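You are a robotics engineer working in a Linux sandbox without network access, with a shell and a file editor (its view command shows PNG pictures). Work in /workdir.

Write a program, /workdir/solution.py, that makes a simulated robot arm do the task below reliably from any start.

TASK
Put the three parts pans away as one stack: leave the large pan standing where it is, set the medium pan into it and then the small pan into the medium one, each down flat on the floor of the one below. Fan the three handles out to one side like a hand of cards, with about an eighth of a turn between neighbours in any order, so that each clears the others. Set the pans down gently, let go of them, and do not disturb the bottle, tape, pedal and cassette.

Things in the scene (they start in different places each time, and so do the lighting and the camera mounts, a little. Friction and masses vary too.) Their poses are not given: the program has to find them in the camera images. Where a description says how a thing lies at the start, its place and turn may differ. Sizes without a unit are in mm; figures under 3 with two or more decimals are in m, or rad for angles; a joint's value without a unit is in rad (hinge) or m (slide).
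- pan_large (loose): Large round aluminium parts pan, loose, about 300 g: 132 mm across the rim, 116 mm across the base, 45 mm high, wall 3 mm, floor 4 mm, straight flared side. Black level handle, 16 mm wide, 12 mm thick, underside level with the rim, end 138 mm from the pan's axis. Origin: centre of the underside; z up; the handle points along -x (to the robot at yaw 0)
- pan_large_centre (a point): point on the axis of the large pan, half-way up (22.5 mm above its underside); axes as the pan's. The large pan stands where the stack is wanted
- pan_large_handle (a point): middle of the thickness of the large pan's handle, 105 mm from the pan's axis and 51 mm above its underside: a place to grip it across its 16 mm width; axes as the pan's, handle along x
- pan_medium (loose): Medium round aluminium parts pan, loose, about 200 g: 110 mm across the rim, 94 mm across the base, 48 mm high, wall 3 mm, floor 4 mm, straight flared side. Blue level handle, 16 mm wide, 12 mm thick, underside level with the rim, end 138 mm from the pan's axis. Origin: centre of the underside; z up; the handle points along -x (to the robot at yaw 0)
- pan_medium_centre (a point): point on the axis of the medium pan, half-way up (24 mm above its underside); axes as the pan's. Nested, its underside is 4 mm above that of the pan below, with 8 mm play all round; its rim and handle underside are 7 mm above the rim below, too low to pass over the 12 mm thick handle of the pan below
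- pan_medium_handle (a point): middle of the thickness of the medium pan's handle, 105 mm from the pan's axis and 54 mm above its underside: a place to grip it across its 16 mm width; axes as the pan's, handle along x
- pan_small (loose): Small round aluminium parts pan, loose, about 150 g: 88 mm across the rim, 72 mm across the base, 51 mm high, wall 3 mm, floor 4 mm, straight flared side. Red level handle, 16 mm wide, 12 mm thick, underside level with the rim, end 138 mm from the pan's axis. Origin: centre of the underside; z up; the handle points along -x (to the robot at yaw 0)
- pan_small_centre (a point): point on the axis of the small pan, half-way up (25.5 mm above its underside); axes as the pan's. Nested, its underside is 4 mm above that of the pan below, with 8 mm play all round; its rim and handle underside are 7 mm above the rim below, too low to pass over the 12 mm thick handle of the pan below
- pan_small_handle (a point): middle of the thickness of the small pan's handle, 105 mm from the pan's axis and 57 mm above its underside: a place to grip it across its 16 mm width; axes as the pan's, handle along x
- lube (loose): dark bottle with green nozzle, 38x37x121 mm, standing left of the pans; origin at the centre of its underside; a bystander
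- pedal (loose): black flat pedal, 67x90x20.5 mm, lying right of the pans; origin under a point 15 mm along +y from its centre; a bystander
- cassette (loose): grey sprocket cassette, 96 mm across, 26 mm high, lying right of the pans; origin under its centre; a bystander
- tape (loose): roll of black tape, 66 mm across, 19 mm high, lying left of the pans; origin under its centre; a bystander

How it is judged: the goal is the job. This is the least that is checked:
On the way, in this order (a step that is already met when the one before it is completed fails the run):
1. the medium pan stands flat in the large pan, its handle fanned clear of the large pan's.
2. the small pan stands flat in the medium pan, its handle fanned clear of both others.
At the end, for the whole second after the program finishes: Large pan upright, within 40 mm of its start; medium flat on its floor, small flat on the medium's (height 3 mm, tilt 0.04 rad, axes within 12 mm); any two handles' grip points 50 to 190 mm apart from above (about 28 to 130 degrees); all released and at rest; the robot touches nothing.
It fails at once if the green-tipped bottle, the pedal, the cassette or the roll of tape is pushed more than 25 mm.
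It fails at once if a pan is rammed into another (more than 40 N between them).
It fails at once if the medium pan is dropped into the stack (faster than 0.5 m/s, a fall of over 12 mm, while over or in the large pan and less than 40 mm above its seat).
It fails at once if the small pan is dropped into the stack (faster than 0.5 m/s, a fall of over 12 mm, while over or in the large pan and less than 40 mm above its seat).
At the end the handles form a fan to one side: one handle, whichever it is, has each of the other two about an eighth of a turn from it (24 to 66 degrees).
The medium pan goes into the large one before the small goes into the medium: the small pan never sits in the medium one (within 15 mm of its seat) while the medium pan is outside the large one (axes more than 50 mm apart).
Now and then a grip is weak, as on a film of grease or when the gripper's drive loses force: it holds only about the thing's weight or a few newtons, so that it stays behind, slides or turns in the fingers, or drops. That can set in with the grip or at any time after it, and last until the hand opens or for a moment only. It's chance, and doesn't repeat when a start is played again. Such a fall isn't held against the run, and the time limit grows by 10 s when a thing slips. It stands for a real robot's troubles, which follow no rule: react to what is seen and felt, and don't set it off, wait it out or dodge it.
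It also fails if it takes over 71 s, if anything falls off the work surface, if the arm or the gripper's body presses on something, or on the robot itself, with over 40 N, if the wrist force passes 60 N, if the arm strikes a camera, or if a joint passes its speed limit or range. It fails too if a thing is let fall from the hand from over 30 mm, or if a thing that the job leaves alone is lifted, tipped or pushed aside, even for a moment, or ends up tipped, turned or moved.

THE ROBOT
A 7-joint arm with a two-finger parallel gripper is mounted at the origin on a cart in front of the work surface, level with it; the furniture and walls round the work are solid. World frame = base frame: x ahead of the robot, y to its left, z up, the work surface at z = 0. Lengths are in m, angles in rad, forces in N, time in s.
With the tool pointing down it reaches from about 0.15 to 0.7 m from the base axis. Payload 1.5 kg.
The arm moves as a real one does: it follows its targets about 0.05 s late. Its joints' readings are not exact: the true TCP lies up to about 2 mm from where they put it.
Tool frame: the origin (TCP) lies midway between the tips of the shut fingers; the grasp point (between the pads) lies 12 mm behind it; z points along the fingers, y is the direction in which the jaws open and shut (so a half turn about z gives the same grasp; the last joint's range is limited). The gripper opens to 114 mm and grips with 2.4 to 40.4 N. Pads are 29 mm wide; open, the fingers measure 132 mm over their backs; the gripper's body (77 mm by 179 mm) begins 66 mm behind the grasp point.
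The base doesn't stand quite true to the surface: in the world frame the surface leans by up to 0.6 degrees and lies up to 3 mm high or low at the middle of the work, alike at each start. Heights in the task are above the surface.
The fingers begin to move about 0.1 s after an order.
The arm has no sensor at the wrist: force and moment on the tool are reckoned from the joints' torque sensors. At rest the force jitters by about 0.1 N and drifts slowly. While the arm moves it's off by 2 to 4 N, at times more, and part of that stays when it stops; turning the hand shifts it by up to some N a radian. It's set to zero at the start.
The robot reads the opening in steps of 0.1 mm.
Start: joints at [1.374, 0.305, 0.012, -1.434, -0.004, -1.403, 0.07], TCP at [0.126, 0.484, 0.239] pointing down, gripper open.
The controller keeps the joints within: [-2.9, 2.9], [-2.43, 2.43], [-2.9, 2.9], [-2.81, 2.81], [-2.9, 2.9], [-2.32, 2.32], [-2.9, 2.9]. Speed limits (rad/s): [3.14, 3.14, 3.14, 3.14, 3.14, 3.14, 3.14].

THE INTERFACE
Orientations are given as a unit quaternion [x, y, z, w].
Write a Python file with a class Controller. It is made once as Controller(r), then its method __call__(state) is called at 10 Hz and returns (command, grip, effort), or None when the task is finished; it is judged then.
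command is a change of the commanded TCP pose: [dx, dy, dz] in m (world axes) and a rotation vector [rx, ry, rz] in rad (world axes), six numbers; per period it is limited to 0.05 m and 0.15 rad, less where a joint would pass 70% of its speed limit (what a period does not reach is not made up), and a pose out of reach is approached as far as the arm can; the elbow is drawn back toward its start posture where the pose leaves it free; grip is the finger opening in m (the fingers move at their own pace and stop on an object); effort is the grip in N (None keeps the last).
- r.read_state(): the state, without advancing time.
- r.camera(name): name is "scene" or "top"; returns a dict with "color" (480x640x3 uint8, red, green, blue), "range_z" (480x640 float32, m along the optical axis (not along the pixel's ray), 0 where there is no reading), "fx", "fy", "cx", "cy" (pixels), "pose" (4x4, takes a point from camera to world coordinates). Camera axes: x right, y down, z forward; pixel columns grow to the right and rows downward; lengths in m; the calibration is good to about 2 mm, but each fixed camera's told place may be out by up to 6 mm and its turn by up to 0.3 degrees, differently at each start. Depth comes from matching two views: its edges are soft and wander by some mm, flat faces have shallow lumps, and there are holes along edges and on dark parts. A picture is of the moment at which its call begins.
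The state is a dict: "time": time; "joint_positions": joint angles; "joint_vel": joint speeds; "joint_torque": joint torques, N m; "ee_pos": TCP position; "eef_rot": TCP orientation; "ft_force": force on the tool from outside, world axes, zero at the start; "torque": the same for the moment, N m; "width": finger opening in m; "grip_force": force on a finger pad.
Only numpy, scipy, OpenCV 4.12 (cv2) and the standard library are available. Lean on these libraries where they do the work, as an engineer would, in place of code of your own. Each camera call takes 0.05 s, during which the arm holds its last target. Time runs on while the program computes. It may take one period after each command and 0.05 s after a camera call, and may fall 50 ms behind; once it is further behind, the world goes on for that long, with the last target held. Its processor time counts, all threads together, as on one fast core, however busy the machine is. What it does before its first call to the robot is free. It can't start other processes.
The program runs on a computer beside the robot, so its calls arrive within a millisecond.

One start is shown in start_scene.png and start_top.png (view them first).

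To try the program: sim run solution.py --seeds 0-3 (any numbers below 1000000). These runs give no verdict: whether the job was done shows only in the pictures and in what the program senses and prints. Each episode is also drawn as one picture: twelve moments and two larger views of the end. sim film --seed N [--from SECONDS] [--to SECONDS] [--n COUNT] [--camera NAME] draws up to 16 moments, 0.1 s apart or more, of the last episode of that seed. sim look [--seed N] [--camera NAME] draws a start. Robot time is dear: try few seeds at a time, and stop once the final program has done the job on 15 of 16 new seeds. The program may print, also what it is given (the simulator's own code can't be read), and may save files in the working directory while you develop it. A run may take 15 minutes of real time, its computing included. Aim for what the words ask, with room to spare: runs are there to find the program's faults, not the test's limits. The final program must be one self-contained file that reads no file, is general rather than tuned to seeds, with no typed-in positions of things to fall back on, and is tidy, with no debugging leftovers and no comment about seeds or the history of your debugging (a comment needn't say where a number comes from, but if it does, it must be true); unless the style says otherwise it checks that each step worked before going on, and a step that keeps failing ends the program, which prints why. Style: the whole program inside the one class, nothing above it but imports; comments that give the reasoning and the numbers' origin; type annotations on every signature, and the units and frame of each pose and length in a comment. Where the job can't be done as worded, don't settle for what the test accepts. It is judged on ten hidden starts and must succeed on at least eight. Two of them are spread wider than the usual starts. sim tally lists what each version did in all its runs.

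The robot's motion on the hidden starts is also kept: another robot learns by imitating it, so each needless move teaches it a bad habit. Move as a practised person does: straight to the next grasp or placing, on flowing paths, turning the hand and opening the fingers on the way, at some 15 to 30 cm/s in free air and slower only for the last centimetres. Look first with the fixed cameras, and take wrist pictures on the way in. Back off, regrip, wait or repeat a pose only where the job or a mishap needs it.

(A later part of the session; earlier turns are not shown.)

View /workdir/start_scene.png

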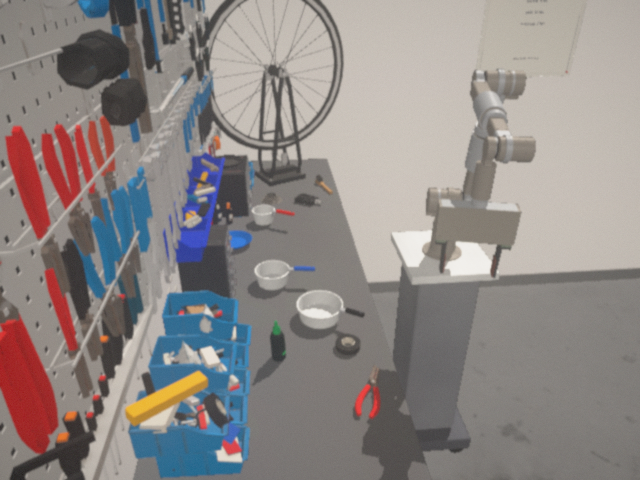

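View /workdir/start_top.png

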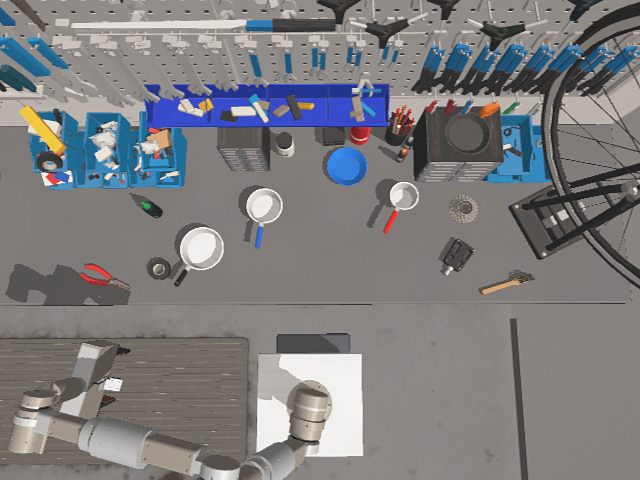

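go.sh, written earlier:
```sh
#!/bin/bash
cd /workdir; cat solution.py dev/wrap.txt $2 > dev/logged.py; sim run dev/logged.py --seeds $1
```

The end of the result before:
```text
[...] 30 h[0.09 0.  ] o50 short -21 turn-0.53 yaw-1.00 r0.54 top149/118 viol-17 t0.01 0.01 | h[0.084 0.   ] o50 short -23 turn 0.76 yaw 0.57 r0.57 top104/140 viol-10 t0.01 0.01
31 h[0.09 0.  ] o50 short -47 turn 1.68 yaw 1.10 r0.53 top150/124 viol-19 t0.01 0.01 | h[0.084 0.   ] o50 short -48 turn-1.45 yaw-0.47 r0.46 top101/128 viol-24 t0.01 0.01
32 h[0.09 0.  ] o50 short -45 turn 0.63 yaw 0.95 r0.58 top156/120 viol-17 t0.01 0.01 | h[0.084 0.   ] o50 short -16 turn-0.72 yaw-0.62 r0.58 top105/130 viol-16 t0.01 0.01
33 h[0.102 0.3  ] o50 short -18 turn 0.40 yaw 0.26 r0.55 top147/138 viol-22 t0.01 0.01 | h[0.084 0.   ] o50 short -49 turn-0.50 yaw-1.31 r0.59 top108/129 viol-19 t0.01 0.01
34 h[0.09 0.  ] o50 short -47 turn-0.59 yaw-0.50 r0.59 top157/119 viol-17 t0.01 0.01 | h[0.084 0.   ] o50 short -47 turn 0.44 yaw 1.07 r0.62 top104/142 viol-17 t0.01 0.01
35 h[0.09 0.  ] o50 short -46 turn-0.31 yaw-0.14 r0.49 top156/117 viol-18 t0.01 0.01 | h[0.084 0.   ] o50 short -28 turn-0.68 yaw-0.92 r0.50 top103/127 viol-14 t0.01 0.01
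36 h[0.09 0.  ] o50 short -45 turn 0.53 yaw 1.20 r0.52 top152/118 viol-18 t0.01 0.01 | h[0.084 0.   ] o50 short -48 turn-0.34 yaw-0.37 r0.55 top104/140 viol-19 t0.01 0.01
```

```bash
cd /workdir; rm dev/logs/*; dev/go.sh 13,15,23,31,33,25,21,28 dev/inj.txt | grep -v drawn
```

```text
seed 13: ran (17.77 s, 0.82 s of it while the program computed)
  peaks (forces smoothed over 0.04 s; joint_speed as a share of its limit): {'wrist_N': 7.76, 'joint_speed': 0.34}
  printed:
    pans [ 0.633 -0.237 -0.703  0.602  0.255 -1.03   0.594  0.032  0.701] shift [-4.7   -0.237]
    PLAN {'pan': 2, 'kind': 'blip', 'frac': 0.03, 'eff': 2.4}
    5.4 hold 1 [88.768  0.926  0.069 11.567] 0.056s [[34, 2, 48, 5], [33, 9, 46, 12]]
    6.0 hold 1 [89.139  0.354  0.081 11.567] 0.028s [[29, 10, 48, 12]]
    6.8 hold 1 [90.063  0.127  0.073 11.567] 0.024s [[33, 9, 48, 12]]
    7.0 touch dz 6.5 F 7.1
    10.2 confirm 1 True [0.466 0.811] [[34, 10, 48, 12], [32, 10, 48, 12]]
    11.7 hold 2 [85.494  3.166 -0.016 10.463] 0.050s [[2, 3, 9, 7], [25, 7, 48, 12]]
    12.0 INJECT at 0.001 to go
    12.2 hold 2 [82.693  3.56   0.368 10.463] 0.024s [[23, 7, 48, 12]]
    12.2 fly: it moved in the fingers 0.016422 39.9
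    12.6 hold 2 [82.683  8.69   0.348 10.463] 0.118s [[3, 0, 6, 0], [19, 6, 48, 12]]
    12.8 put down, airborne False
    14.1 s, small pan: it moved in the fingers; looking again
    search 2 True [ 0.634 -0.249  0.06   0.073 -0.018  0.016] [[32, 11, 48, 12], [38, 11, 48, 12]]
    The pans are stacked and their handles fanned.
    END med-large [-0.504 -2.705] small-med [ 3.585 -8.791] fan [-43.  45.] large moved [-1.515 -0.86 ]
    log 2367_2038
seed 15: ran (17.59 s, 0.89 s of it while the program computed)
  peaks (forces smoothed over 0.04 s; joint_speed as a share of its limit): {'wrist_N': 8.05, 'joint_speed': 0.56}
  printed:
    pans [ 0.526  0.162  0.044  0.608 -0.206 -0.052  0.516  0.318  0.72 ] shift [-2.314  2.752]
    PLAN {'pan': 2, 'kind': 'grease', 'frac': 0.25, 'eff': 8.0}
    5.0 hold 1 [89.164  8.652  0.001 11.143] 0.031s [[43, 5, 48, 12]]
    6.2 hold 1 [96.543  1.484 -0.004 11.143] 0.063s [[5, 3, 23, 5], [27, 8, 48, 12]]
    7.9 touch dz -1.6 F 9.7
    10.2 confirm 1 True [1.187 1.584] [[32, 11, 46, 12], [30, 11, 41, 12]]
    11.2 hold 2 [84.248  5.974  0.005  9.778] 0.056s [[13, 3, 14, 3], [33, 7, 48, 12]]
    11.6 INJECT at 0.024 to go
    11.9 hold 2 [84.98   7.414  0.342  9.778] 0.028s [[29, 7, 48, 12]]
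    11.9 fly: it moved in the fingers 0.015912 39.9
    12.2 hold 2 [84.021  6.125  0.371  9.778] 0.130s [[1, 1, 5, 2], [29, 7, 48, 12]]
    12.5 put down, airborne False
    13.9 s, small pan: it moved in the fingers; looking again
    search 2 True [ 0.529  0.163  0.059  0.823 -0.023 -0.007] [[37, 11, 48, 12], [39, 11, 48, 12]]
    The pans are stacked and their handles fanned.
    END med-large [-2.365 -3.303] small-med [6.129 5.625] fan [94. 46.] large moved [-0.396 -0.553]
    log 1615_2035
seed 23: ran (20.52 s, 0.88 s of it while the program computed)
  peaks (forces smoothed over 0.04 s; joint_speed as a share of its limit): {'wrist_N': 19.88, 'joint_speed': 0.67}
  printed:
    pans [ 0.508  0.015 -0.605  0.517  0.311 -0.069  0.589 -0.209 -0.422] shift [-2.996  3.5  ]
    PLAN {'pan': 1, 'kind': 'blip', 'frac': 0.25, 'eff': 4.0}
    4.1 hold 1 [90.017  0.125 -0.002 11.574] 0.064s [[25, 4, 38, 7], [23, 6, 48, 12]]
    4.4 INJECT at 0.054 to go
    4.5 hold 1 [90.849  1.903  0.294 11.574] 0.036s [[25, 6, 48, 12]]
    4.5 fly: it moved in the fingers 0.016014 39.9
    4.9 hold 1 [88.386 -0.092  0.281 11.574] 0.100s [[18, 0, 29, 2], [24, 4, 48, 12]]
    5.1 put down, airborne False
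    5.9 s, medium pan: it moved in the fingers; looking again
    search 1 True [0.508 0.064 0.093 0.119 0.001 0.037] [[39, 11, 48, 12], [23, 10, 48, 12]]
    10.7 hold 1 [90.056  1.183  0.001  9.834] 0.048s [[22, 0, 32, 1], [22, 6, 48, 12]]
    12.1 touch dz -0.8 F 8.7
    14.3 confirm 1 True [ 4.352 -0.653] [[36, 11, 48, 12], [22, 10, 48, 12]]
    15.9 hold 2 [85.452 -1.043  0.014 11.096] 0.043s [[29, 2, 47, 4], [21, 9, 39, 12]]
    17.5 touch dz -0.1 F 10.6
    19.0 confirm 2 True [1.209 0.653] [[40, 2, 48, 4], [26, 11, 48, 12]]
    The pans are stacked and their handles fanned.
    END med-large [ 4.204 -1.112] small-med [0.992 0.921] fan [ 37. -49.] large moved [-3.262 -1.062]
    log 0149_2036
seed 31: ran (21.05 s, 0.9 s of it while the program computed)
  peaks (forces smoothed over 0.04 s; joint_speed as a share of its limit): {'wrist_N': 9.85, 'joint_speed': 0.64}
  printed:
    pans [ 0.531 -0.126  0.318  0.632  0.182 -0.576  0.511  0.037  0.985] shift [-1.99  -1.768]
    PLAN {'pan': 1, 'kind': 'weak', 'frac': 0.99, 'eff': 8.0}
    3.5 INJECT at 0.442 to go
    3.6 fly: the grip gave way 0.015912 7.999926209449768
    4.0 hold 1 [90.033  4.033  0.037 11.572] 0.104s [[27, 6, 39, 7], [25, 5, 39, 12]]
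    4.2 put down, airborne False
    4.9 s, medium pan: the grip gave way; looking again
    search 1 True [ 0.633  0.186  0.05  -0.568 -0.02   0.015] [[35, 11, 48, 12], [37, 10, 48, 12]]
    10.9 hold 1 [88.3   -4.465 -0.001 10.039] 0.043s [[12, 4, 25, 9], [42, 3, 48, 12]]
    12.5 touch dz 0.9 F 5.9
    14.6 confirm 1 True [ 0.732 -4.292] [[24, 11, 39, 12], [29, 0, 38, 0]]
    15.7 hold 2 [83.104 -4.269 -0.005  9.788] 0.052s [[5, 4, 11, 9], [43, 6, 48, 12]]
    17.0 hold 2 [88.34   1.712 -0.006  9.788] 0.028s [[42, 6, 48, 12]]
    18.1 touch dz -0.3 F 11.8
    19.6 confirm 2 True [8.698 1.74 ] [[35, 0, 48, 0], [34, 10, 48, 12]]
    The pans are stacked and their handles fanned.
    END med-large [ 0.259 -4.328] small-med [8.637 1.573] fan [ 42. -48.] large moved [0.432 0.111]
    log 1261_2039
seed 33: ran (14.29 s, 2.74 s of it while the program computed)
  peaks (forces smoothed over 0.04 s; joint_speed as a share of its limit): {'wrist_N': 14.15, 'joint_speed': 0.64}
  printed:
    pans [ 0.598 -0.196 -0.524  0.637  0.327 -0.136  0.632  0.008 -0.809] shift [-4.031 -0.25 ]
    PLAN {'pan': 1, 'kind': 'blip', 'frac': 0.45, 'eff': 4.0}
    4.8 INJECT at 0.228 to go
    5.0 hold 1 [101.672   5.496   0.613  12.234] 0.028s [[19, 4, 48, 12]]
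    5.0 fly: it moved in the fingers 0.017544 39.9
    5.4 hold 1 [101.018   1.636   0.635  12.234] 0.127s [[30, 3, 48, 4], [24, 4, 48, 12]]
    5.7 put down, airborne False
    7.7 s, medium pan: it moved in the fingers; looking again
    search 1 True [ 0.616 -0.013  0.1    0.052 -0.014  0.007] [[41, 11, 48, 12], [37, 10, 48, 12]]
    search 2 False [ 0.632  0.008  0.052 -0.809  0.     0.   ] [[7, 0, 48, 12], [2, 0, 35, 12]]
    search 1 True [ 0.616 -0.013  0.1    0.055 -0.013  0.014] [[41, 11, 48, 12], [38, 10, 48, 12]]
    search 2 False [ 0.632  0.008  0.052 -0.809  0.     0.   ] [[7, 0, 48, 12], [2, 0, 35, 12]]
    Stopped: a pan is out of sight or does not lie so that it can be picked up
    END med-large [ 17.96  183.149] small-med [18.174 15.273] fan [ 33. -16.] large moved [-0.111  0.015]
    log 1963_2074
seed 25: ran (16.99 s, 0.89 s of it while the program computed)
  peaks (forces smoothed over 0.04 s; joint_speed as a share of its limit): {'wrist_N': 10.93, 'joint_speed': 0.54}
  printed:
    pans [ 0.498 -0.258 -0.223  0.595  0.146 -0.062  0.504 -0.007  0.575] shift [-2.177  2.478]
    PLAN {'pan': 2, 'kind': 'grease', 'frac': 0.03, 'eff': 8.0}
    4.8 hold 1 [92.718 -2.242  0.005 11.393] 0.060s [[25, 0, 33, 0], [23, 5, 48, 12]]
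    6.6 touch dz -1.9 F 10.9
    9.3 confirm 1 True [ 0.646 -3.481] [[33, 11, 48, 12], [21, 4, 35, 6]]
    10.2 hold 2 [83.566  4.047 -0.005 10.155] 0.024s [[26, 8, 48, 12]]
    10.6 hold 2 [84.758  7.084 -0.013 10.155] 0.063s [[8, 2, 18, 6], [28, 7, 48, 12]]
    11.2 INJECT at 0.001 to go
    11.7 hold 2 [84.778 10.289  0.197 10.155] 0.036s [[33, 7, 48, 12]]
    11.7 fly: it moved in the fingers 0.015912 39.9
    12.0 hold 2 [82.779  5.002  0.183 10.155] 0.108s [[30, 1, 43, 3], [33, 7, 48, 12]]
    12.3 put down, airborne False
    13.3 s, small pan: it moved in the fingers; looking again
    search 2 True [ 0.5   -0.264  0.058  0.566 -0.023  0.056] [[39, 11, 48, 12], [23, 10, 48, 12]]
    The pans are stacked and their handles fanned.
    END med-large [-1.61  -7.375] small-med [3.957 1.644] fan [-44.  46.] large moved [-0.195  0.408]
    log 2583_2077
seed 21: ran (25.02 s, 0.82 s of it while the program computed)
  peaks (forces smoothed over 0.04 s; joint_speed as a share of its limit): {'wrist_N': 7.53, 'joint_speed': 0.47}
  printed:
    pans [ 0.511 -0.356 -1.075  0.544 -0.049 -0.499  0.546  0.18  -0.178] shift [-0.93  -0.999]
    PLAN {'pan': 1, 'kind': 'grease', 'frac': 0.99, 'eff': 4.0}
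    3.8 INJECT at 0.327 to go
    4.8 hold 1 [89.805 -2.007  0.873 10.729] 0.068s [[1, 0, 7, 0], [28, 4, 48, 12]]
    4.8 fly: it moved in the fingers 0.016728 39.9
    5.2 hold 1 [86.59   3.221  0.858 10.729] 0.123s [[1, 0, 5, 1], [29, 4, 48, 12]]
    5.4 put down, airborne False
    7.8 s, medium pan: it moved in the fingers; looking again
    search 1 True [ 0.452 -0.163  0.045 -0.396 -0.012  0.006] [[44, 11, 48, 12], [42, 9, 48, 12]]
    12.4 hold 1 [90.952  3.216  0.005  9.676] 0.048s [[32, 0, 35, 8], [39, 5, 48, 12]]
    14.5 touch dz -1.8 F 8.1
    17.8 confirm 1 True [ 0.325 -1.62 ] [[33, 11, 48, 12], [35, 0, 48, 1]]
    20.2 hold 2 [87.578  4.987 -0.012  9.874] 0.056s [[6, 4, 17, 6], [45, 7, 48, 12]]
    22.0 touch dz 1.7 F 7.4
    23.5 confirm 2 True [ 1.097 -7.046] [[17, 0, 31, 0], [36, 10, 48, 12]]
    The pans are stacked and their handles fanned.
    END med-large [ 0.256 -1.101] small-med [ 0.85  -7.849] fan [43. 86.] large moved [0.796 0.398]
    log 3561_2080
seed 28: ran (16.91 s, 0.86 s of it while the program computed)
  peaks (forces smoothed over 0.04 s; joint_speed as a share of its limit): {'wrist_N': 5.5, 'joint_speed': 0.57}
  printed:
    pans [ 0.56   0.21  -0.355  0.591 -0.097  0.852  0.66   0.066  0.322] shift [-1.014  3.429]
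    PLAN {'pan': 1, 'kind': 'drop', 'frac': 0.25, 'eff': 8.0}
    5.4 hold 1 [91.463  6.703 -0.008 11.509] 0.056s [[11, 6, 22, 7], [40, 3, 48, 12]]
    5.7 INJECT at 0.054 to go
    5.9 fly: the grip gave way 0.022746 0.0
    6.2 hold 1 [130.182  16.584   0.686  11.509] 0.128s [[3, 0, 16, 2], [22, 0, 48, 12]]
    7.0 s, medium pan: it fell from the fingers; looking again
    search 1 True [ 0.556  0.208  0.056  1.021 -0.028  0.025] [[37, 8, 48, 11], [36, 11, 48, 12]]
    11.1 confirm 1 True [-2.297 -2.115] [[35, 0, 44, 0], [31, 10, 48, 12]]
    12.1 hold 2 [79.634  9.284  0.001 10.59 ] 0.055s [[7, 3, 13, 4], [41, 6, 48, 12]]
    12.8 hold 2 [80.271  8.33  -0.01  10.59 ] 0.028s [[44, 7, 48, 12]]
    13.9 touch dz 0.1 F 4.9
    15.4 confirm 2 True [ 0.935 -0.303] [[35, 2, 48, 2], [40, 11, 48, 12]]
    The pans are stacked and their handles fanned.
    END med-large [-2.247 -3.057] small-med [1.057 1.017] fan [83. 40.] large moved [-2.199  0.322]
    log 2103_2093
8 run
```

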